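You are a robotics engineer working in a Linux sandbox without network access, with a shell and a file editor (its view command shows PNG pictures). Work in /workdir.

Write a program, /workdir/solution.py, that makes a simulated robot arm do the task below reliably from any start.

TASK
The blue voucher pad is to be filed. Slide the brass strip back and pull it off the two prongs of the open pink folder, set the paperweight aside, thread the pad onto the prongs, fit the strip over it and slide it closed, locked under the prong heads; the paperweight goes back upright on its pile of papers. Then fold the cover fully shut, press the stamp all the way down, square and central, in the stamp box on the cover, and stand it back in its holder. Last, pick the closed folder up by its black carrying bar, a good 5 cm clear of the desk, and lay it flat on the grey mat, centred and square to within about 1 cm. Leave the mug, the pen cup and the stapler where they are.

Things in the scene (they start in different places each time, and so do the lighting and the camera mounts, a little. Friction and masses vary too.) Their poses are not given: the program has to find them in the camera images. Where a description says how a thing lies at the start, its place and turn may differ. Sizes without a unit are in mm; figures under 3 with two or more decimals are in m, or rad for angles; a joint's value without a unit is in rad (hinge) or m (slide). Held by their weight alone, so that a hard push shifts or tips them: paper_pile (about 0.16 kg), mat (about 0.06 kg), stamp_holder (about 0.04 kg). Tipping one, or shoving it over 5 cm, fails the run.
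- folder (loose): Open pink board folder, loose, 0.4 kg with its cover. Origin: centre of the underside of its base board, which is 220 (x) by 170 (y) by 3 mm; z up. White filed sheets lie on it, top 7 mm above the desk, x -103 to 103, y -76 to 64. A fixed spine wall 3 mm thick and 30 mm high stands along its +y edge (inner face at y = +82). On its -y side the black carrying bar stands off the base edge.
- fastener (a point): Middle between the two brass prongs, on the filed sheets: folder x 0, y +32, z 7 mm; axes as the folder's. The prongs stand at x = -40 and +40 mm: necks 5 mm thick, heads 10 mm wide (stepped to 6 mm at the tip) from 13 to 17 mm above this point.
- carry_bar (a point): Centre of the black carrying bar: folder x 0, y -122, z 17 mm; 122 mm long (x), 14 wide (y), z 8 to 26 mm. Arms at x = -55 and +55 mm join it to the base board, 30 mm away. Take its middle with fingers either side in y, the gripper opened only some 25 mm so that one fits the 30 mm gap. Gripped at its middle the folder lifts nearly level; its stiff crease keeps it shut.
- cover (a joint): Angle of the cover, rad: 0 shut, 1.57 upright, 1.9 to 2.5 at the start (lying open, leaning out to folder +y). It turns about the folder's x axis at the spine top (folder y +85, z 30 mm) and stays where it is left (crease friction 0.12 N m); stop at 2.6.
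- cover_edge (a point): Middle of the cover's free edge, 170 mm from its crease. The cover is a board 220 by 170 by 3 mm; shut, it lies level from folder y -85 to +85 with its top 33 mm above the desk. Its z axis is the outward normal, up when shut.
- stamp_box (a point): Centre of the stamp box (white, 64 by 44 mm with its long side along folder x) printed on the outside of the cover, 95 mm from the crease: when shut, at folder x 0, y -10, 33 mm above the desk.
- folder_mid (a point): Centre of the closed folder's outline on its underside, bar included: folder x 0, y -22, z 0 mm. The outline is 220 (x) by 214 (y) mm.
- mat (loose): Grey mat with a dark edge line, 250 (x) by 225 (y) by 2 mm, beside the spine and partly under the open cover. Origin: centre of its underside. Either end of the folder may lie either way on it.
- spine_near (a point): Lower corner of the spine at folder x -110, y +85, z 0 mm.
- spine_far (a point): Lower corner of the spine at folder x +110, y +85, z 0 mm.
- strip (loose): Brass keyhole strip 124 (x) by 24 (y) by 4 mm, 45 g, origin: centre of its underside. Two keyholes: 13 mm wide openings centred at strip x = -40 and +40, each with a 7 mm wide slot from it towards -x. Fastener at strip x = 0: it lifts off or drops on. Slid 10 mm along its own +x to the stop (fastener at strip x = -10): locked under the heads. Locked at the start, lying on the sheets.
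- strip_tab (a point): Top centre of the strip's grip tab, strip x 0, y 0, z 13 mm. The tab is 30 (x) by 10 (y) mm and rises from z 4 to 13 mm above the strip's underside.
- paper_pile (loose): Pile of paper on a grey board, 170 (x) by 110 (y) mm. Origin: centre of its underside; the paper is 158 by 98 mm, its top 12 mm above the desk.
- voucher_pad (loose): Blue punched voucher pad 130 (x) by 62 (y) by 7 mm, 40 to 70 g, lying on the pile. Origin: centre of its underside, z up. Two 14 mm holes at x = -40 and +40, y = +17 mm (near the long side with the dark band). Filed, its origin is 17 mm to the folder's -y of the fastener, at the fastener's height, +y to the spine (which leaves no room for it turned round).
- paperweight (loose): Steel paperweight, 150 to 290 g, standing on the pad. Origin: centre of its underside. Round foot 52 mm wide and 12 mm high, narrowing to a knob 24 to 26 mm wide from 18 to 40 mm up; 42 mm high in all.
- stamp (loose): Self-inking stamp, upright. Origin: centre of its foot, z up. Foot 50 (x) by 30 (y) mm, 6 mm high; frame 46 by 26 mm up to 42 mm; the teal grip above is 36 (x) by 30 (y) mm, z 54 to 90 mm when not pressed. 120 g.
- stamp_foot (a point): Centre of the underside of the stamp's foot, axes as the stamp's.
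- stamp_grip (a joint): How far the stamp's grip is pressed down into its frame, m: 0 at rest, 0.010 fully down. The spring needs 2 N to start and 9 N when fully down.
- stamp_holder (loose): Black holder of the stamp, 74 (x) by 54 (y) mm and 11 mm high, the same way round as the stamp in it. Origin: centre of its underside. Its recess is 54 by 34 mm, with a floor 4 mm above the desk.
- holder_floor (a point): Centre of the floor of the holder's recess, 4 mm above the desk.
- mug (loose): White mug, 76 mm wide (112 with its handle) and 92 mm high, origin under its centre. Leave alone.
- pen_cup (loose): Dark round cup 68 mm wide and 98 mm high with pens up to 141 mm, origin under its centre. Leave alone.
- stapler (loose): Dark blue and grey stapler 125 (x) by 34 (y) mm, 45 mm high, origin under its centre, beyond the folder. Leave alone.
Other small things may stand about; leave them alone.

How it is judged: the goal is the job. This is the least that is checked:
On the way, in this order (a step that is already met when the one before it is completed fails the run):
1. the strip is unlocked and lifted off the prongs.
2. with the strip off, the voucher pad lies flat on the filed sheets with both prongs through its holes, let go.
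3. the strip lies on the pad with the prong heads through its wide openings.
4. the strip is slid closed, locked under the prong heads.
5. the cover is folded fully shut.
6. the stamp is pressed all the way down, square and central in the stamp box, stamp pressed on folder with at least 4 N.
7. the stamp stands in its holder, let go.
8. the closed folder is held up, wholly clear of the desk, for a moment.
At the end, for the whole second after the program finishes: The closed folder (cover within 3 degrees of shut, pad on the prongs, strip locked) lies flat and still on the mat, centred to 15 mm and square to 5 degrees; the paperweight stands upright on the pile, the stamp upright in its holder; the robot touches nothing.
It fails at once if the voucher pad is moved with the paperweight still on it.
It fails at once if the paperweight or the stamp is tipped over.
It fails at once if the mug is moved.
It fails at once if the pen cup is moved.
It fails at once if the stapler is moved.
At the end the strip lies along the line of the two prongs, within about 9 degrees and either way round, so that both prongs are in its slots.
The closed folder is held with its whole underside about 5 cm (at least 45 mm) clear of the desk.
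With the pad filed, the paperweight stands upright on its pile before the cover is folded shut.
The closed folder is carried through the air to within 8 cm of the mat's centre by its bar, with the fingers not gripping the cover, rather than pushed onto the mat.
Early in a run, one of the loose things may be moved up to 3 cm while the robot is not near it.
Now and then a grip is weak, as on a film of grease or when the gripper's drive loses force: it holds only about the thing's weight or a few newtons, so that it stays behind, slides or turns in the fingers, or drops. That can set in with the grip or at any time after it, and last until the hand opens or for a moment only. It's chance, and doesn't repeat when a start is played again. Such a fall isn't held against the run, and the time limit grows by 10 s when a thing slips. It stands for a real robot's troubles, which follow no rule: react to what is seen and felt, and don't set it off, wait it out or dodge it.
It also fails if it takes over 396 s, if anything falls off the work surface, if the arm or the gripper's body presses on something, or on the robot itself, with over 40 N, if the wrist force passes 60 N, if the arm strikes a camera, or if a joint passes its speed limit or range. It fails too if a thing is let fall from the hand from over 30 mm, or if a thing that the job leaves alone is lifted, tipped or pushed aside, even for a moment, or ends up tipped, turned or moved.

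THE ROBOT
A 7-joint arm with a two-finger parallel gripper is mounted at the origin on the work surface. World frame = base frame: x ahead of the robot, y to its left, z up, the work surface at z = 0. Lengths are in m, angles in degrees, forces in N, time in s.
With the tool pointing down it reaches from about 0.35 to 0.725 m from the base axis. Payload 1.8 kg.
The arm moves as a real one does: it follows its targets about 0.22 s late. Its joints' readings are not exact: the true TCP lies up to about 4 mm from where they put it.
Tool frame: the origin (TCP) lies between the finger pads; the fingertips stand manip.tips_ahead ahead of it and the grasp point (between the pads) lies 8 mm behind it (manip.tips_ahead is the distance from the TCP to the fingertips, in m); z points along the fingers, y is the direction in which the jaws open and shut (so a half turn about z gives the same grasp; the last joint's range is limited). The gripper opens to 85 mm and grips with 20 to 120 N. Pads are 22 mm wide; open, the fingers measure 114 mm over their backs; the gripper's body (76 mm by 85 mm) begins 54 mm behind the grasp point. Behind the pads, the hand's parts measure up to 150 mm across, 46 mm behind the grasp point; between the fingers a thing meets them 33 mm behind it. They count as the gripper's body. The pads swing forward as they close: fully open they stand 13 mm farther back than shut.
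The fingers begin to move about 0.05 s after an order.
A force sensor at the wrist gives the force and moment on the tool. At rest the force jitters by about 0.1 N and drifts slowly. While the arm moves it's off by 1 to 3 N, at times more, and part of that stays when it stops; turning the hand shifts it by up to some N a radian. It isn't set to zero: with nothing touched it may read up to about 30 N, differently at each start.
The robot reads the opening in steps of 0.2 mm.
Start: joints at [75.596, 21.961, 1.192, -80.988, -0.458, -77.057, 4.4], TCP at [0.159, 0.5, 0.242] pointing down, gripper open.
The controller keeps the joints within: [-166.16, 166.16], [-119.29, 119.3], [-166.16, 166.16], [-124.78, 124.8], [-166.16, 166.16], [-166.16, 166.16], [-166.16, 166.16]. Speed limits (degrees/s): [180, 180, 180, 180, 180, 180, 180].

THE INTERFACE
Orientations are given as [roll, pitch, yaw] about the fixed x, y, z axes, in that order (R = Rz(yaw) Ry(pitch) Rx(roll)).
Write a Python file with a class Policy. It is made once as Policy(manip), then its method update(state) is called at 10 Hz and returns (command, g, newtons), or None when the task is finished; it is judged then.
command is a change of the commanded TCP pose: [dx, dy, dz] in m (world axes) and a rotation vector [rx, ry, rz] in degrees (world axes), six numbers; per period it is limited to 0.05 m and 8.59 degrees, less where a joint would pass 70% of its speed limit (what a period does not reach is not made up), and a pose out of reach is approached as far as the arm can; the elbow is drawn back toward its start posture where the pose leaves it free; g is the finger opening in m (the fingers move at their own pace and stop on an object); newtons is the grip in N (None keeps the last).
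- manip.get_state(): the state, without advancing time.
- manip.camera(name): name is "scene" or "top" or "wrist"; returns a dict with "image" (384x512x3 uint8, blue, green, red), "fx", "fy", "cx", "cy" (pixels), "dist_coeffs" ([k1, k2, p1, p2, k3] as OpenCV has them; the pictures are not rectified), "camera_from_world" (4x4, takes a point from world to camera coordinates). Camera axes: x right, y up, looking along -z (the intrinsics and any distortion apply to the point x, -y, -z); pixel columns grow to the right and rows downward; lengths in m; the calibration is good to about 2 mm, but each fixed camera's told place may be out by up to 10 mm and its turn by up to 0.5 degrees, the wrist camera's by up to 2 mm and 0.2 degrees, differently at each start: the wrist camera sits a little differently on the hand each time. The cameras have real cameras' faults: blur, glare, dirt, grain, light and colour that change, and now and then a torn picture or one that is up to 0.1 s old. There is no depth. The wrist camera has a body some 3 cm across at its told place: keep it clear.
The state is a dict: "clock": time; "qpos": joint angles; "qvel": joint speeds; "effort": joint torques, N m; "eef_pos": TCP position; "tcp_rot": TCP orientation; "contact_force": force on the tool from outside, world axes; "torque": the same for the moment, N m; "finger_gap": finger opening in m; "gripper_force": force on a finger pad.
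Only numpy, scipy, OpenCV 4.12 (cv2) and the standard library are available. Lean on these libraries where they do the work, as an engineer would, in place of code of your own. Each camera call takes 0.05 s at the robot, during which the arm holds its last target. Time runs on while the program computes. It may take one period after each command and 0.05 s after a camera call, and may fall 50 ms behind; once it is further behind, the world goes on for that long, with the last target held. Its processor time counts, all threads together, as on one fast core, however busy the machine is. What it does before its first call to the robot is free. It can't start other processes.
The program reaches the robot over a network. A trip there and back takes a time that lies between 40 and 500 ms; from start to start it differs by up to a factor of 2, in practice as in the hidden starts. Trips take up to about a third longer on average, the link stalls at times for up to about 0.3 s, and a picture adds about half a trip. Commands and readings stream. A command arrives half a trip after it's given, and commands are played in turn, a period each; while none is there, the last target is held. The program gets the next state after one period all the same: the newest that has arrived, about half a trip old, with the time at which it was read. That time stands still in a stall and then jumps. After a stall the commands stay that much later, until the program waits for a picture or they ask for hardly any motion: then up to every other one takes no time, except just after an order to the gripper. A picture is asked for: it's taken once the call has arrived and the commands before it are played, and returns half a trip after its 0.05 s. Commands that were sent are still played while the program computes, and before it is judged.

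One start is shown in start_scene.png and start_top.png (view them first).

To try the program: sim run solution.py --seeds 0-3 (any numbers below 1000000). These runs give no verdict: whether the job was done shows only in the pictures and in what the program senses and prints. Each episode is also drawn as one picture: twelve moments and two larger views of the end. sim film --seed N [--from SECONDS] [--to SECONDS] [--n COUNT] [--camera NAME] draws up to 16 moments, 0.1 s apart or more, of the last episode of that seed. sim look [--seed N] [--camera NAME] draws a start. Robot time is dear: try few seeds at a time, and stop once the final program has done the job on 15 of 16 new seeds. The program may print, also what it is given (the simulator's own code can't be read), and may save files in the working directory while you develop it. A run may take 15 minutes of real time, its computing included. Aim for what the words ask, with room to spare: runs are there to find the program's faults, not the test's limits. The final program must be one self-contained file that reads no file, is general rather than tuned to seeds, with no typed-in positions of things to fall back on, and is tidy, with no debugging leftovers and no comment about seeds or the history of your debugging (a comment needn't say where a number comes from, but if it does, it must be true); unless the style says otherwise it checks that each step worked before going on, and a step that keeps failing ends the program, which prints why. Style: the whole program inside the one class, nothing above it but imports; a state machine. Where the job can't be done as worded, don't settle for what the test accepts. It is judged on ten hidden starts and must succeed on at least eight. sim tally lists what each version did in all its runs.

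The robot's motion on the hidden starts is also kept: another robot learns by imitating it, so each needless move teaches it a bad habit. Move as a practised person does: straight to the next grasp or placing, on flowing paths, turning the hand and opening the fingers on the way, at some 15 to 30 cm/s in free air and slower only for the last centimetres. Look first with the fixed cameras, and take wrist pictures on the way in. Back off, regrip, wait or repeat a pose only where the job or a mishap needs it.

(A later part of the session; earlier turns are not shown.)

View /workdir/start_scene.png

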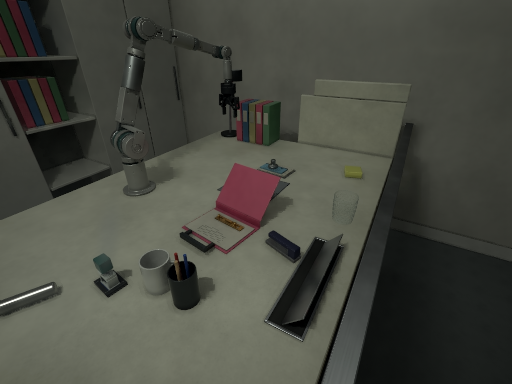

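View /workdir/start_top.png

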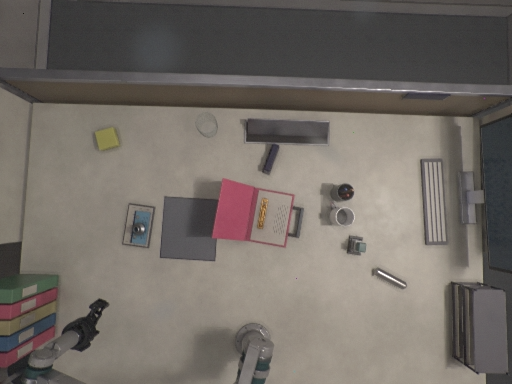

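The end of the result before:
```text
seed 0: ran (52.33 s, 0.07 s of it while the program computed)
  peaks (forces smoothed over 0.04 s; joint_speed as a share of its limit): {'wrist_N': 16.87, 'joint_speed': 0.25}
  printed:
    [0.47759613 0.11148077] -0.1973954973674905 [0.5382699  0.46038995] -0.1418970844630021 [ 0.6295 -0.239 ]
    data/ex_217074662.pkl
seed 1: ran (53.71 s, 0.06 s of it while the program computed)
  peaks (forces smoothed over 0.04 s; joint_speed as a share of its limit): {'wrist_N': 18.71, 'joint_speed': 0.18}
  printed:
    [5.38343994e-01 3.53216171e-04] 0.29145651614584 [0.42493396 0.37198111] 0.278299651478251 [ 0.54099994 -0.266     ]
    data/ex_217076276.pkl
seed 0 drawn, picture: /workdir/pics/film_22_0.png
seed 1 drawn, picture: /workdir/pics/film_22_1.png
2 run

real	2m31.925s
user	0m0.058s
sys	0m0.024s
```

```bash
cd /workdir; cat > dev/t2.py <<'E'
import pickle,glob,cv2,numpy as np
np.set_printoptions(precision=2,suppress=True,linewidth=200)
for k,f in enumerate(sorted(glob.glob('data/ex_*'))):
    log,pics=pickle.load(open(f,'rb'))
    ims=[]
    for t,c,s,i in pics:
        if t.startswith('top'): continue
        im=c['image'].copy();cv2.putText(im,t,(5,20),0,.6,(0,0,255),2);ims.append(im)
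        print(t,(s['eef_pos']-log[i-1][2])*1000,s['tcp_rot'],log[i-1][3],s['contact_force'],s['finger_gap'])
    cv2.imwrite('pics/m%d.png'%(k+1),np.vstack([np.hstack(ims[i:i+4]) for i in range(0,12,4)]))
    if k==0:
      for i,(t,s,p,r,g) in enumerate(log):
        if i<45 or t=='t0' : print(t,round(s['clock'],2),p*1000,s['eef_pos']*1000,s['contact_force'],s['torque'],s['finger_gap'],s['gripper_force'])
E
python3 dev/t2.py
```

View /workdir/pics/m1.png

View /workdir/pics/m2.png

```text
pile250 [4.52 0.27 3.88] [179.58  -0.52  -8.5 ] [-180.      0.     -8.13] [  5.92   6.27 -14.03] 0.08507
pile130 [ 4.27 -0.45  5.02] [179.57  -0.54  -8.49] [180.     0.    -8.13] [  6.2    6.25 -13.83] 0.08507
pile85 [ 4.21 -0.42  4.57] [179.55  -0.51  -8.48] [180.     0.    -8.13] [  5.79   6.79 -13.97] 0.08507
f270 [ 4.17 -0.47  4.77] [179.59  -0.51 -11.65] [-180.      0.    -11.31] [  5.82   6.28 -13.92] 0.024978
f140 [ 4.29 -0.53  5.09] [179.56  -0.55 -11.65] [-180.      0.    -11.31] [  5.54   6.11 -13.87] 0.024978
f80 [ 4.28 -0.38  5.  ] [179.57  -0.54 -11.66] [-180.      0.    -11.31] [  5.95   5.73 -14.03] 0.024978
f45 [ 4.26 -0.37  4.92] [179.57  -0.53 -11.65] [-180.      0.    -11.31] [  6.42   6.41 -13.99] 0.024978
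t0 [ 4.22 -0.24  6.2 ] [179.46  -0.58 -11.49] [-180.      0.    -11.31] [ 3.21  6.47 -3.8 ] 0.0
t30 [ 4.3  -0.33  6.61] [179.51  -0.56 -11.5 ] [-180.      0.    -11.31] [ 2.36  5.83 -0.56] 0.030046
t62 [ 4.38 -0.42  6.5 ] [179.56  -0.56 -11.45] [-180.      0.    -11.31] [ 2.38  6.44 -1.72] 0.062083000000000006
s260 [ 4.28 -0.17  4.83] [179.57  -0.53  -0.27] [180.   0.   0.] [  5.65   7.16 -13.76] 0.049956
s170 [ 4.07 -0.73  5.22] [179.51  -0.53  -0.39] [180.   0.   0.] [  5.82   7.21 -14.03] 0.049956
 0.0 [155.8  500.71 237.56] [154.36 500.87 237.51] [  4.51   8.43 -14.1 ] [ 0.21 -0.27 -0.1 ] 0.08543200000000001 0.0
 0.38 [159.96 500.28 237.69] [154.2  500.92 237.54] [  4.04   8.1  -14.13] [ 0.21 -0.25 -0.08] 0.08543200000000001 0.0
 0.5 [166.64 499.57 237.91] [154.15 500.94 237.55] [  3.99   8.08 -14.15] [ 0.2  -0.25 -0.09] 0.08543200000000001 0.0
 0.58 [175.63 498.62 238.2 ] [154.21 500.92 237.55] [  3.93   8.31 -14.45] [ 0.2  -0.25 -0.09] 0.08507 0.0
 0.7 [186.72 497.45 238.56] [154.19 500.89 237.53] [  3.54   8.3  -14.25] [ 0.21 -0.23 -0.09] 0.08507 0.0
 0.78 [199.69 496.09 238.98] [155.12 500.54 237.94] [  2.99   9.15 -14.19] [ 0.24 -0.21 -0.1 ] 0.08507 0.0
 0.91 [214.35 494.54 239.46] [163.98 499.56 240.88] [  4.24   8.08 -14.64] [ 0.2  -0.26 -0.09] 0.08507 0.0
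 1.01 [230.47 492.84 239.99] [172.21 498.64 242.91] [  4.4    8.74 -14.35] [ 0.2  -0.23 -0.09] 0.08507 0.0
 1.09 [247.86 491.01 240.55] [180.38 497.88 243.39] [  4.06   8.58 -14.  ] [ 0.19 -0.23 -0.09] 0.08507 0.0
 1.18 [266.29 489.06 241.15] [189.65 497.07 243.63] [  4.4    7.98 -14.13] [ 0.2  -0.24 -0.09] 0.08507 0.0
 1.27 [285.56 487.03 241.78] [202.44 495.88 243.91] [  3.93   8.37 -13.82] [ 0.19 -0.23 -0.09] 0.08507 0.0
 1.39 [305.46 484.93 242.43] [219.32 494.26 244.34] [  4.33   9.19 -14.64] [ 0.19 -0.23 -0.09] 0.08507 0.0
 1.48 [325.78 482.79 243.09] [232.56 492.96 244.72] [  4.39   8.59 -14.1 ] [ 0.18 -0.23 -0.08] 0.08507 0.0
 1.61 [346.32 480.63 243.75] [255.5  490.67 245.43] [  4.9    9.24 -13.65] [ 0.16 -0.23 -0.09] 0.08507 0.0
 1.71 [366.85 478.46 244.42] [273.72 488.54 245.94] [  5.74   8.48 -14.26] [ 0.16 -0.25 -0.07] 0.08507 0.0
 1.77 [387.17 476.32 245.08] [285.19 487.06 246.35] [  4.76   9.   -14.28] [ 0.14 -0.23 -0.08] 0.08507 0.0
 1.9 [407.07 474.22 245.73] [306.99 484.93 247.1 ] [  5.66   7.64 -14.1 ] [ 0.13 -0.22 -0.07] 0.08507 0.0
 2.01 [426.34 472.19 246.36] [327.81 482.97 247.71] [  5.61   7.55 -13.9 ] [ 0.14 -0.19 -0.07] 0.08507 0.0
 2.08 [444.78 470.25 246.96] [341.61 481.32 248.22] [  5.41   7.72 -14.19] [ 0.14 -0.2  -0.07] 0.08507 0.0
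 2.18 [462.16 468.41 247.52] [363.43 479.15 248.88] [  4.64   7.98 -14.26] [ 0.13 -0.2  -0.08] 0.08507 0.0
 2.29 [478.28 466.71 248.05] [385.43 476.79 249.57] [  6.     8.08 -13.83] [ 0.12 -0.19 -0.06] 0.08507 0.0
 2.39 [492.94 465.17 248.53] [405.32 474.7  250.19] [  5.39   6.87 -14.71] [ 0.12 -0.18 -0.06] 0.08507 0.0
 2.46 [505.92 463.8  248.95] [418.39 473.17 250.61] [  5.62   7.54 -14.66] [ 0.12 -0.17 -0.06] 0.08507 0.0
 2.58 [517.   462.63 249.31] [442.94 469.45 251.59] [  6.02   7.27 -13.93] [ 0.12 -0.2  -0.05] 0.08507 0.0
 2.7 [525.99 461.68 249.6 ] [464.04 466.54 252.1 ] [  5.89   7.73 -15.06] [ 0.1  -0.16 -0.04] 0.08507 0.0
 2.76 [532.67 460.98 249.82] [474.25 464.9  252.41] [  6.92   8.05 -15.02] [ 0.12 -0.17 -0.04] 0.08507 0.0
 2.91 [536.84 460.54 249.95] [497.99 461.1  253.15] [  6.69   5.95 -14.18] [ 0.1  -0.17 -0.04] 0.08507 0.0
 2.98 [538.27 460.39 250.  ] [506.3  460.7  253.24] [  6.15   6.79 -14.19] [ 0.13 -0.15 -0.04] 0.08507 0.0
 3.1 [538.27 460.39 250.  ] [521.15 458.78 253.64] [  6.7    7.19 -13.74] [ 0.09 -0.15 -0.03] 0.08507 0.0
 3.19 [538.27 460.39 250.  ] [529.73 457.92 253.78] [  6.06   5.96 -13.88] [ 0.1  -0.15 -0.02] 0.08507 0.0
 3.3 [538.27 460.39 250.  ] [537.69 457.07 253.88] [  6.07   6.23 -14.59] [ 0.1  -0.13 -0.02] 0.08507 0.0
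 3.39 [538.27 460.39 250.  ] [542.21 456.76 253.99] [  6.04   6.09 -13.86] [ 0.09 -0.14 -0.02] 0.08507 0.0
 3.5 [538.27 460.39 250.  ] [543.22 457.96 254.29] [  5.85   6.91 -14.12] [ 0.12 -0.11 -0.02] 0.08507 0.0
 3.6 [538.27 460.39 245.88] [543.04 459.02 254.59] [  5.53   6.56 -14.48] [ 0.1  -0.12 -0.03] 0.08507 0.0
 4.05 [538.27 460.39 234.86] [542.95 460.69 253.75] [  5.8    6.44 -14.26] [ 0.11 -0.11 -0.02] 0.08507 0.0
 4.15 [538.27 460.39 218.89] [543.03 460.71 253.69] [  5.61   6.77 -13.99] [ 0.1  -0.13 -0.02] 0.08507 0.0
 4.24 [538.27 460.39 199.96] [542.83 460.37 253.43] [  6.11   6.1  -13.53] [ 0.09 -0.13 -0.02] 0.08507 0.0
 4.35 [538.27 460.39 180.04] [542.51 460.02 251.74] [  5.86   5.94 -14.37] [ 0.08 -0.12 -0.02] 0.08507 0.0
 4.45 [538.27 460.39 161.11] [542.74 459.99 247.11] [  6.4    6.55 -13.92] [ 0.09 -0.12 -0.02] 0.08507 0.0
 4.55 [538.27 460.39 145.14] [542.82 460.24 237.28] [  6.56   7.1  -14.02] [ 0.1  -0.12 -0.02] 0.08507 0.0
 4.66 [538.27 460.39 134.12] [542.34 461.25 221.42] [  6.26   6.07 -13.87] [ 0.11 -0.12 -0.04] 0.08507 0.0
 4.72 [538.27 460.39 130.  ] [542.21 461.56 211.38] [  5.82   6.01 -13.69] [ 0.1  -0.13 -0.03] 0.08507 0.0
 4.86 [538.27 460.39 130.  ] [541.84 461.91 185.32] [  6.39   5.71 -14.72] [ 0.09 -0.13 -0.02] 0.08507 0.0
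 4.96 [538.27 460.39 130.  ] [541.72 461.96 169.44] [  6.     6.31 -14.09] [ 0.09 -0.12 -0.02] 0.08507 0.0
 5.03 [538.27 460.39 130.  ] [541.51 462.12 159.79] [  6.5    6.19 -14.4 ] [ 0.1  -0.13 -0.03] 0.08507 0.0
t0 16.35 [464.85  47.74  25.  ] [479.82 106.99  45.97] [  5.62   7.2  -14.25] [ 0.19 -0.08 -0.02] 0.0 0.0
t0 16.47 [464.85  47.74  25.  ] [477.36  89.8   40.69] [  5.5    6.74 -13.81] [ 0.14 -0.12 -0.02] 0.0 0.0
t0 16.57 [464.85  47.74  25.  ] [473.18  71.25  35.27] [  5.67   5.95 -14.23] [ 0.1  -0.12 -0.02] 0.0 0.0
t0 16.68 [464.85  47.74  25.  ] [470.62  53.74  31.5 ] [  5.     4.17 -14.15] [-0.08 -0.11 -0.02] 0.0 0.0
t0 16.77 [464.85  47.74  25.  ] [469.35  50.42  29.9 ] [  5.72   6.14 -14.47] [ 0.09 -0.12 -0.02] 0.0 0.0
t0 16.88 [464.85  47.74  25.  ] [469.17  47.97  29.51] [  6.5    5.85 -13.61] [ 0.07 -0.14 -0.02] 0.0 0.0
t0 16.98 [464.85  47.74  25.  ] [468.93  48.24  29.47] [  5.93   5.98 -14.  ] [ 0.09 -0.12 -0.03] 0.0 0.0
t0 17.07 [464.85  47.74  25.  ] [468.98  48.23  29.59] [  6.19   6.44 -13.75] [ 0.1  -0.13 -0.03] 0.0 0.0
t0 17.16 [464.85  47.74  24.7 ] [469.    47.97  29.67] [  5.97   6.26 -13.62] [ 0.1  -0.12 -0.02] 0.0 0.0
t0 17.29 [464.85  47.74  24.4 ] [469.02  47.71  29.75] [  6.06   5.88 -13.96] [ 0.11 -0.12 -0.02] 0.0 0.0
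t0 17.38 [464.85  47.74  24.1 ] [469.03  47.59  29.77] [  6.29   5.97 -13.95] [ 0.09 -0.12 -0.03] 0.0 0.0
t0 17.47 [464.85  47.74  23.8 ] [469.02  47.58  29.77] [  6.07   5.73 -13.99] [ 0.09 -0.11 -0.03] 0.0 0.0
t0 17.54 [464.85  47.74  23.5 ] [469.03  47.53  29.78] [  6.08   5.87 -13.87] [ 0.08 -0.11 -0.02] 0.0 0.0
t0 17.68 [464.85  47.74  23.2 ] [469.26  47.52  29.78] [  5.48   6.16 -14.42] [ 0.09 -0.1  -0.02] 0.0 0.0
t0 17.78 [464.85  47.74  22.9 ] [469.43  47.5   29.77] [  5.92   6.31 -14.16] [ 0.1  -0.13 -0.01] 0.0 0.0
t0 17.88 [464.85  47.74  22.6 ] [469.21  47.53  29.6 ] [  5.68   6.56 -14.3 ] [ 0.11 -0.11 -0.01] 0.0 0.0
t0 17.97 [464.85  47.74  22.3 ] [469.32  47.49  29.56] [  5.85   6.27 -14.09] [ 0.11 -0.11 -0.02] 0.0 0.0
t0 18.08 [464.85  47.74  22.  ] [469.47  47.56  29.52] [  6.26   6.48 -14.13] [ 0.11 -0.12 -0.01] 0.0 0.0
t0 18.18 [464.85  47.74  21.7 ] [469.57  47.4   29.34] [  6.37   6.42 -14.27] [ 0.11 -0.12 -0.02] 0.0 0.0
t0 18.27 [464.85  47.74  21.4 ] [469.39  47.31  28.7 ] [  5.88   6.31 -14.28] [ 0.1  -0.12 -0.02] 0.0 0.0
t0 18.38 [464.85  47.74  21.1 ] [469.23  47.3   27.97] [  5.98   6.18 -13.74] [ 0.09 -0.11 -0.02] 0.0 0.0
t0 18.48 [464.85  47.74  20.8 ] [469.15  47.29  27.42] [  6.32   6.   -13.77] [ 0.09 -0.13 -0.02] 0.0 0.0
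t0 18.59 [464.85  47.74  20.5 ] [469.1   47.29  26.9 ] [  6.04   6.21 -13.41] [ 0.1  -0.12 -0.02] 0.0 0.0
t0 18.68 [464.85  47.74  20.2 ] [469.07  47.29  26.56] [  5.83   6.42 -13.76] [ 0.1  -0.11 -0.01] 0.0 0.0
t0 18.79 [464.85  47.74  19.9 ] [469.06  47.29  26.19] [  6.09   6.23 -13.93] [ 0.1  -0.11 -0.02] 0.0 0.0
t0 18.88 [464.85  47.74  19.6 ] [469.06  47.3   25.9 ] [  6.34   6.17 -13.83] [ 0.1  -0.12 -0.02] 0.0 0.0
t0 18.97 [464.85  47.74  19.3 ] [469.06  47.31  25.65] [  6.05   6.24 -14.  ] [ 0.08 -0.14 -0.02] 0.0 0.0
t0 19.05 [464.85  47.74  19.  ] [469.07  47.13  25.42] [  6.58   5.8  -13.97] [ 0.09 -0.13 -0.02] 0.0 0.0
t0 19.19 [464.85  47.74  18.7 ] [469.07  47.1   24.99] [  6.01   6.38 -14.01] [ 0.11 -0.13 -0.02] 0.0 0.0
t0 19.27 [464.85  47.74  18.4 ] [469.06  47.12  24.77] [  6.12   6.4  -14.06] [ 0.11 -0.13 -0.02] 0.0 0.0
t0 19.38 [464.85  47.74  18.1 ] [469.07  47.11  24.41] [  5.84   6.42 -14.09] [ 0.09 -0.11 -0.02] 0.0 0.0
t0 19.48 [464.85  47.74  17.8 ] [469.06  47.12  24.13] [  6.02   6.27 -14.33] [ 0.11 -0.11 -0.02] 0.0 0.0
t0 19.56 [464.85  47.74  17.5 ] [469.07  47.13  23.89] [  6.5    6.42 -13.79] [ 0.11 -0.13 -0.02] 0.0 0.0
t0 19.66 [464.85  47.74  17.2 ] [469.07  47.13  23.58] [  6.08   6.92 -13.7 ] [ 0.12 -0.13 -0.02] 0.0 0.0
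t0 19.78 [464.85  47.74  16.9 ] [469.07  47.14  23.2 ] [  6.51   6.62 -13.57] [ 0.12 -0.13 -0.01] 0.0 0.0
t0 19.89 [464.85  47.74  16.6 ] [469.07  47.16  22.87] [  6.05   6.49 -13.66] [ 0.11 -0.12 -0.01] 0.0 0.0
t0 19.99 [464.85  47.74  16.3 ] [469.07  47.16  22.58] [  6.4    6.51 -13.57] [ 0.11 -0.12 -0.02] 0.0 0.0
t0 20.08 [464.85  47.74  16.  ] [469.07  47.16  22.3 ] [  5.96   6.74 -13.78] [ 0.12 -0.12 -0.02] 0.0 0.0
t0 20.17 [464.85  47.74  15.7 ] [469.06  47.07  22.07] [  6.09   6.51 -13.58] [ 0.11 -0.12 -0.02] 0.0 0.0
t0 20.26 [464.85  47.74  15.4 ] [469.05  47.16  21.79] [  6.26   6.61 -13.81] [ 0.11 -0.12 -0.01] 0.0 0.0
t0 20.38 [464.85  47.74  15.1 ] [469.05  47.26  21.45] [  6.12   6.04 -13.86] [ 0.1  -0.11 -0.02] 0.0 0.0
t0 20.49 [464.85  47.74  14.8 ] [469.04  47.34  21.09] [  6.16   6.16 -14.12] [ 0.1  -0.13 -0.02] 0.0 0.0
t0 20.59 [464.85  47.74  14.5 ] [469.05  47.36  20.79] [  6.81   6.19 -13.95] [ 0.1  -0.13 -0.02] 0.0 0.0
t0 20.67 [464.85  47.74  14.2 ] [469.04  47.37  20.56] [  6.57   6.42 -14.11] [ 0.1  -0.13 -0.02] 0.0 0.0
t0 20.76 [464.85  47.74  13.9 ] [469.04  47.38  20.28] [  6.55   6.31 -13.89] [ 0.11 -0.13 -0.03] 0.0 0.0
t0 20.88 [464.85  47.74  13.6 ] [469.04  47.39  19.91] [  6.11   6.19 -13.7 ] [ 0.1  -0.12 -0.01] 0.0 0.0
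t0 20.97 [464.85  47.74  13.3 ] [469.04  47.41  19.65] [  6.19   6.26 -14.08] [ 0.11 -0.12 -0.02] 0.0 0.0
t0 21.08 [464.85  47.74  13.  ] [469.04  47.42  19.3 ] [  6.1    6.11 -13.89] [ 0.1  -0.12 -0.01] 0.0 0.0
t0 21.16 [464.85  47.74  12.7 ] [469.04  47.44  19.08] [  6.11   6.22 -13.88] [ 0.11 -0.12 -0.02] 0.0 0.0
t0 21.28 [464.85  47.74  12.4 ] [469.04  47.46  18.7 ] [  6.     6.83 -13.57] [ 0.1  -0.12 -0.01] 0.0 0.0
t0 21.38 [464.85  47.74  12.1 ] [469.05  47.46  18.48] [  5.71   6.68 -12.71] [ 0.13 -0.07 -0.02] 0.0 0.47392354092153255
t0 21.48 [464.85  47.74  12.1 ] [469.06  47.46  18.43] [  5.22   6.81 -10.93] [ 0.15  0.02 -0.01] 0.0 1.2896055661258288
t0 21.57 [464.85  47.74  12.1 ] [469.07  47.49  18.39] [ 4.9   6.73 -9.52] [ 0.1   0.17 -0.02] 0.0 2.201593756908551
t0 21.68 [464.85  47.74  12.1 ] [469.07  47.48  18.35] [ 3.88  6.42 -7.17] [ 0.11  0.31 -0.03] 0.0 3.481127063278109
t0 21.79 [464.85  47.74  12.1 ] [469.07  47.49  18.31] [ 3.75  6.85 -5.02] [ 0.1   0.38 -0.03] 0.0 4.427712546894327
t0 21.88 [464.85  47.74  12.1 ] [469.07  47.51  18.31] [ 3.48  6.4  -4.02] [ 0.07  0.39 -0.03] 0.0 4.716872790595517
t0 21.99 [464.85  47.74  12.1 ] [469.07  47.51  18.3 ] [ 3.52  6.42 -3.96] [ 0.1   0.44 -0.02] 0.0 4.88998199114576
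t0 22.09 [464.85  47.74  12.1 ] [469.07  47.5   18.3 ] [ 3.32  6.61 -3.78] [ 0.1   0.44 -0.02] 0.0 4.94453776278533
t0 22.15 [464.85  47.74  12.1 ] [469.07  47.5   18.3 ] [ 3.06  6.68 -3.96] [ 0.1   0.43 -0.02] 0.0 4.951820962596685
t0 22.15 [464.85  47.74  12.1 ] [469.07  47.5   18.3 ] [ 3.06  6.68 -3.96] [ 0.1   0.43 -0.02] 0.0 4.951820962596685
t0 22.37 [464.85  47.74  12.1 ] [469.06  47.5   18.3 ] [ 3.42  6.86 -3.61] [ 0.09  0.44 -0.03] 0.0 4.984492929652333
t0 22.49 [464.85  47.74  12.1 ] [469.06  47.5   18.3 ] [ 3.44  6.61 -3.92] [ 0.09  0.43 -0.03] 0.0 4.988262861734256
t0 22.59 [464.85  47.74  12.1 ] [469.07  47.5   18.3 ] [ 3.5   6.59 -3.56] [ 0.09  0.44 -0.02] 0.0 4.992824743967503
t0 22.68 [464.85  47.74  12.3 ] [469.06  47.5   18.3 ] [ 3.59  6.62 -3.89] [ 0.1   0.43 -0.03] 0.0 4.996394956251606
t0 23.13 [464.85  47.74  12.5 ] [469.06  47.5   18.3 ] [ 3.58  6.5  -3.7 ] [ 0.1   0.41 -0.02] 0.0 5.009180362103507
t0 23.26 [464.85  47.74  12.7 ] [469.07  47.51  18.3 ] [ 3.52  6.51 -3.79] [ 0.09  0.42 -0.03] 0.0 5.009726498974487
t0 23.34 [464.85  47.74  12.9 ] [469.06  47.5   18.3 ] [ 3.56  6.53 -3.86] [ 0.09  0.43 -0.04] 0.0 5.004785995697603
t0 23.45 [464.85  47.74  13.1 ] [469.06  47.5   18.29] [ 3.39  6.55 -3.8 ] [ 0.1   0.42 -0.03] 0.0 4.991079638712108
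t0 23.56 [464.85  47.74  13.3 ] [469.06  47.51  18.3 ] [ 3.54  6.52 -3.74] [ 0.11  0.4  -0.03] 0.0 4.9637168808840215
t0 23.66 [464.85  47.74  13.5 ] [469.06  47.51  18.3 ] [ 3.52  6.6  -3.95] [ 0.1   0.4  -0.02] 0.0 4.935991350794211
t0 23.75 [464.85  47.74  13.7 ] [469.06  47.5   18.3 ] [ 3.21  6.67 -4.05] [ 0.1   0.42 -0.03] 0.0 4.914890555664897
t0 23.85 [464.85  47.74  13.9 ] [469.06  47.51  18.3 ] [ 3.54  6.61 -4.06] [ 0.1   0.41 -0.03] 0.0 4.887724255677313
t0 23.97 [464.85  47.74  14.1 ] [469.06  47.51  18.3 ] [ 3.47  6.66 -4.07] [ 0.09  0.4  -0.03] 0.0 4.854896909091622
t0 24.06 [464.85  47.74  14.3 ] [469.06  47.51  18.3 ] [ 3.57  6.47 -4.21] [ 0.1   0.39 -0.03] 0.0 4.830682935426012
t0 24.06 [464.85  47.74  14.5 ] [469.06  47.51  18.3 ] [ 3.57  6.47 -4.21] [ 0.1   0.39 -0.03] 0.0 4.830682935426012
t0 24.06 [464.85  47.74  14.7 ] [469.06  47.51  18.3 ] [ 3.57  6.47 -4.21] [ 0.1   0.39 -0.03] 0.0 4.830682935426012
t0 24.36 [464.85  47.74  14.9 ] [469.04  47.5   18.31] [ 4.78  6.66 -5.25] [ 0.12  0.16 -0.03] 0.0 4.321501547237858
t0 24.43 [464.85  47.74  15.1 ] [469.04  47.5   18.32] [ 5.08  6.54 -5.11] [ 0.13  0.14 -0.03] 0.0 4.245928492164239
t0 24.5 [464.85  47.74  15.3 ] [469.04  47.51  18.33] [ 5.1   6.36 -5.62] [ 0.12  0.1  -0.03] -0.0 4.103514694143087
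t0 24.64 [464.85  47.74  15.5 ] [469.03  47.51  18.33] [ 5.66  6.61 -6.22] [ 0.1  -0.01 -0.02] -0.0 3.8108880864456296
t0 24.76 [464.85  47.74  15.7 ] [469.02  47.51  18.33] [ 5.77  6.82 -6.5 ] [ 0.11 -0.09 -0.03] -0.0 3.6160522926365957
t0 24.85 [464.85  47.74  15.9 ] [469.01  47.51  18.34] [ 6.12  6.6  -6.72] [ 0.12 -0.14 -0.02] -0.0 3.513549984782003
t0 24.97 [464.85  47.74  16.1 ] [469.02  47.51  18.34] [ 6.2   6.8  -6.56] [ 0.12 -0.13 -0.03] -0.0 3.493592135491781
pile250 [4.67 0.63 3.65] [179.54  -0.45  15.62] [-180.      0.     15.95] [ 0.01 -7.93 -3.88] 0.08507
pile130 [ 4.2  -0.43  4.42] [179.54  -0.49  15.6 ] [-180.      0.     15.95] [-0.16 -8.12 -3.1 ] 0.08507
pile85 [ 4.21 -0.42  4.6 ] [179.55  -0.51  15.6 ] [-180.      0.     15.95] [-0.05 -7.94 -3.22] 0.08507
f270 [ 4.78 -0.14  4.32] [179.58  -0.5   16.4 ] [-180.     0.    16.7] [-0.13 -8.27 -3.43] 0.024978
f140 [ 4.24 -0.3   4.96] [179.58  -0.54  16.36] [-180.     0.    16.7] [-0.01 -7.84 -3.46] 0.024978
f80 [ 4.22 -0.14  4.9 ] [179.61  -0.55  16.32] [-180.     0.    16.7] [-0.04 -8.27 -3.69] 0.024978
f45 [ 4.24 -0.39  4.87] [179.56  -0.53  16.35] [-180.     0.    16.7] [-0.35 -8.27 -3.13] 0.024978
t0 [ 4.79 -0.44  6.67] [179.39  -0.56  16.51] [-180.     0.    16.7] [-2.56 -7.56  5.79] 0.0
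t30 [ 4.89 -0.78  6.88] [179.51  -0.62  16.58] [-180.     0.    16.7] [-2.86 -7.8   6.68] 0.030046
t62 [ 4.69 -0.38  6.82] [179.52  -0.6   16.46] [-180.     0.    16.7] [-2.75 -8.21  7.29] 0.062083000000000006
s260 [ 4.65 -0.22  4.56] [179.59  -0.53  -0.32] [-180.    0.   -0.] [-1.01 -8.38 -2.89] 0.049956
s170 [ 4.24 -0.26  5.1 ] [179.54  -0.54  -0.35] [180.   0.   0.] [-0.35 -7.78 -3.19] 0.049956
```

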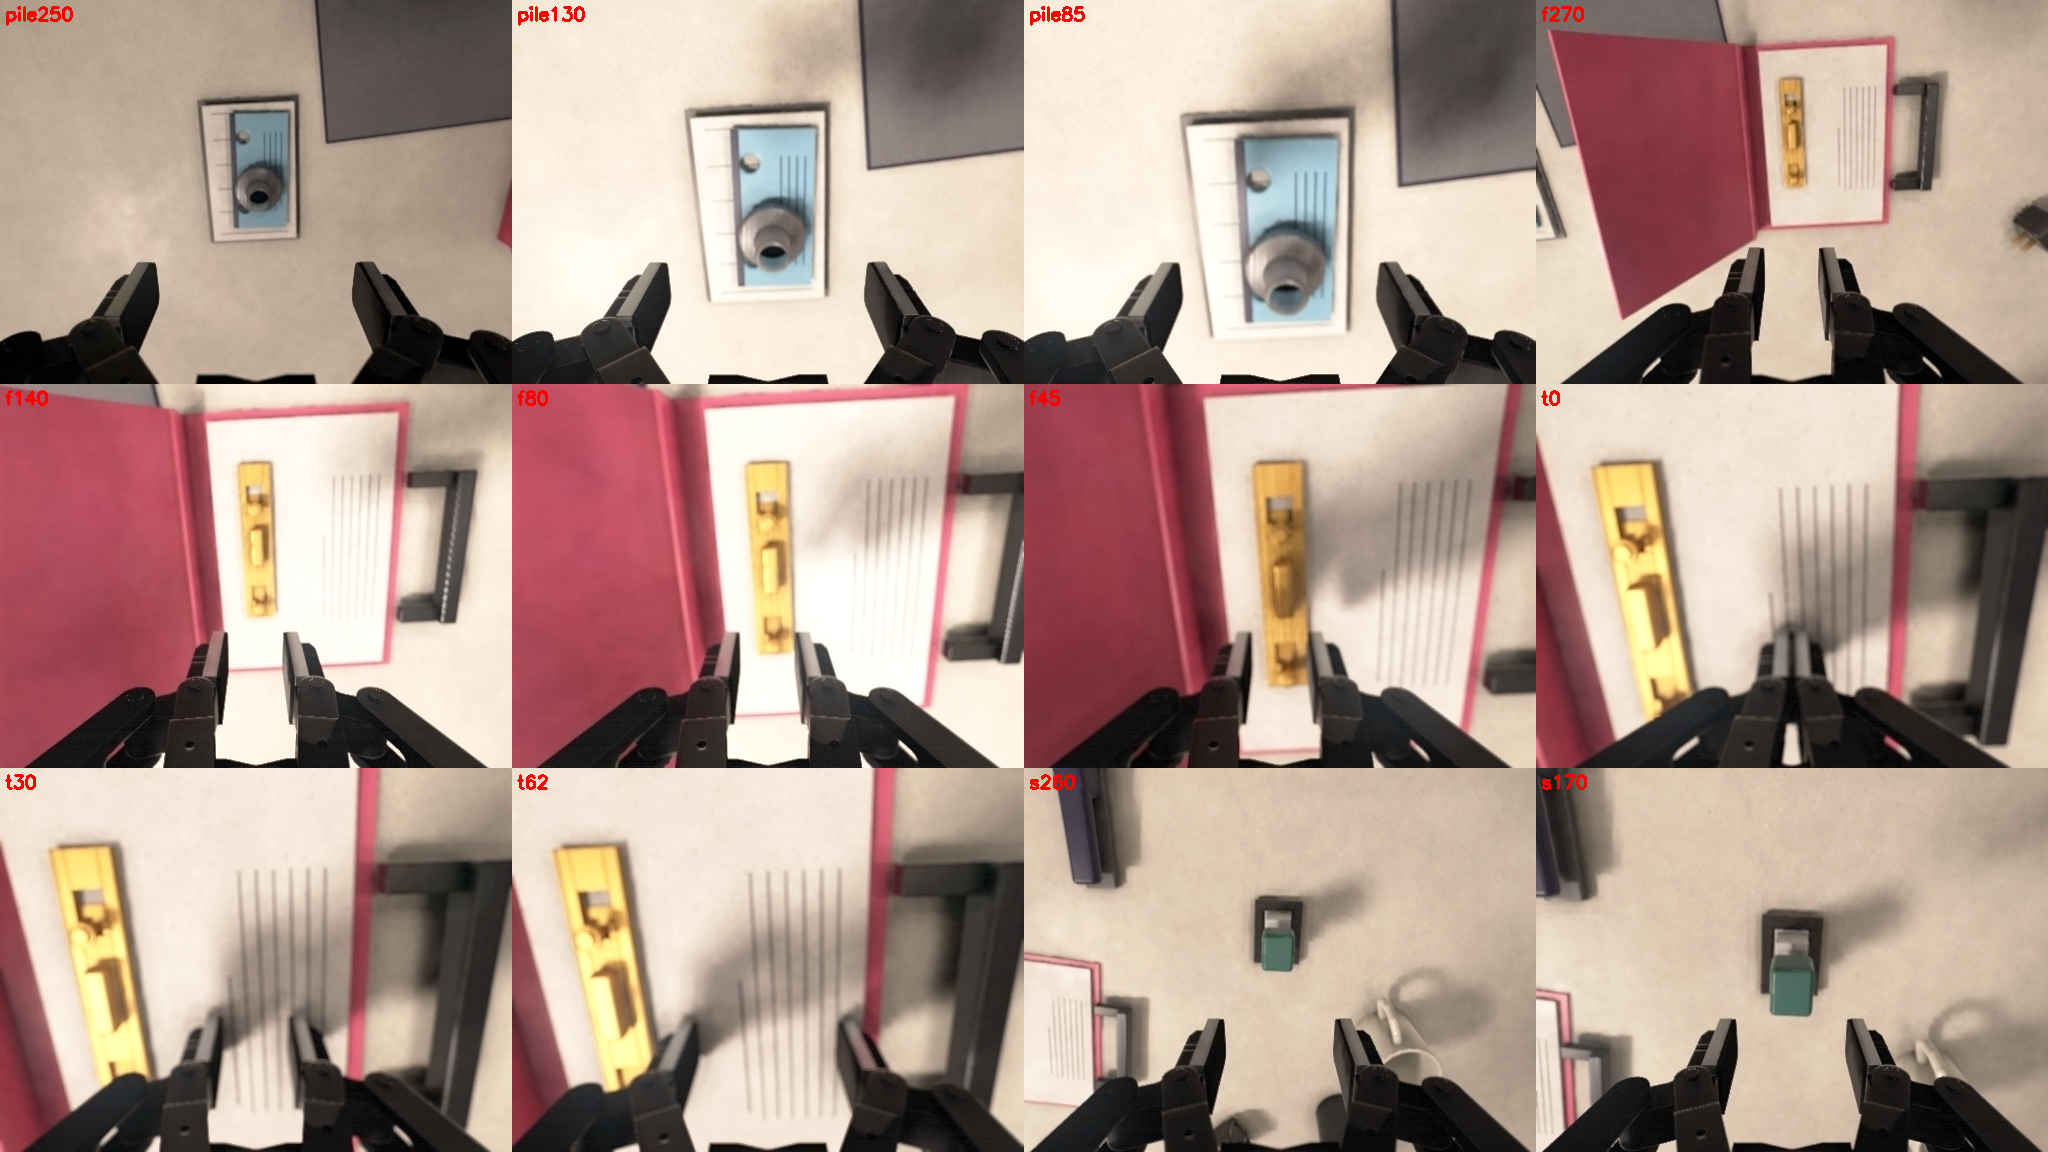

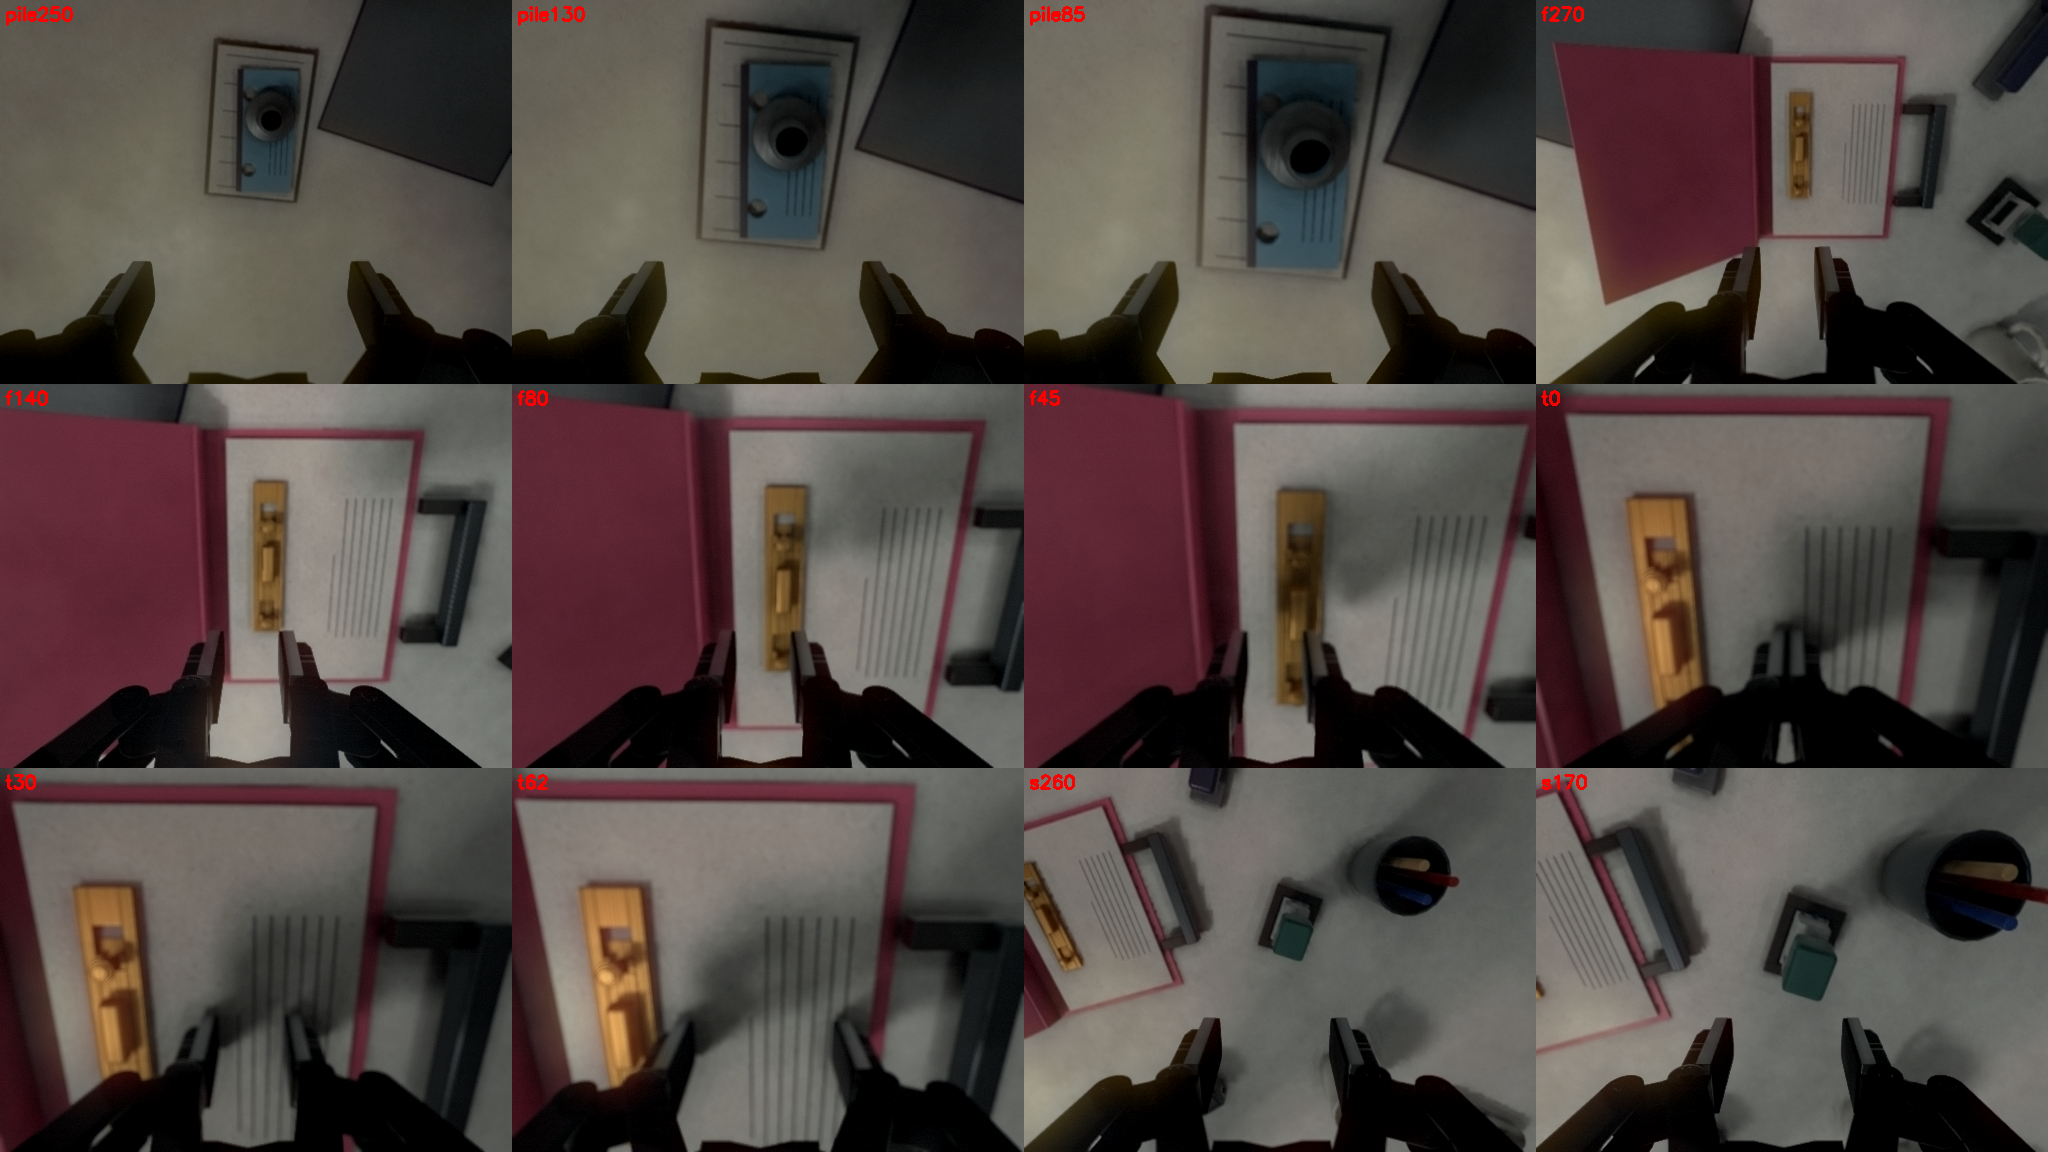

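```bash
cd /workdir; cat > dev/t3.py <<'E'
import pickle,glob,cv2,numpy as np
np.set_printoptions(precision=2,suppress=True,linewidth=200)
o=[]
for k,f in enumerate(sorted(glob.glob('data/ex_*'))):
    log,pics=pickle.load(open(f,'rb'));P={t:(c,s) for t,c,s,i in pics}
    for t in('t0','t30','t62'):print(t,P[t][1]['eef_pos']*1000,P[t][1]['contact_force'])
    def cr(t,x,y,w=130):
        im=P[t][0]['image'][y:y+w,x:x+w].astype('f4');return cv2.resize(np.clip(im*240/np.percentile(im,99),0,255).astype('u1'),(480,480),interpolation=cv2.INTER_CUBIC)
    o.append(np.hstack([cr('pile85',*[(200,200),(215,80)][k]),cr('t30',*[(20,70),(50,110)][k],160),cr('s170',*[(190,130),(200,115)][k]),cr('pile85',80,250)]))
    import sys
cv2.imwrite('pics/m1.png',np.vstack(o))
q=np.array([s['qpos'] for t,s,p,r,g in log]);print(q.min(0),q.max(0))
E
python3 dev/t3.py
```

View /workdir/pics/m1.png

View /workdir/pics/film_22_0.png

```text
t0 [469.06  47.51  18.3 ] [ 3.21  6.47 -3.8 ]
t30 [469.15  47.42  17.81] [ 2.36  5.83 -0.56]
t62 [469.23  47.32  12.8 ] [ 2.38  6.44 -1.72]
t0 [561.81 -62.35  18.47] [-2.56 -7.56  5.79]
t30 [561.91 -62.68  18.08] [-2.86 -7.8   6.68]
t62 [561.71 -62.29  13.12] [-2.75 -8.21  7.29]
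[-22.89  20.87  -9.11 -93.66  -1.65 -85.65 -22.16] [ 75.67  39.9    2.29 -61.37   3.8  -48.2   29.58]
```

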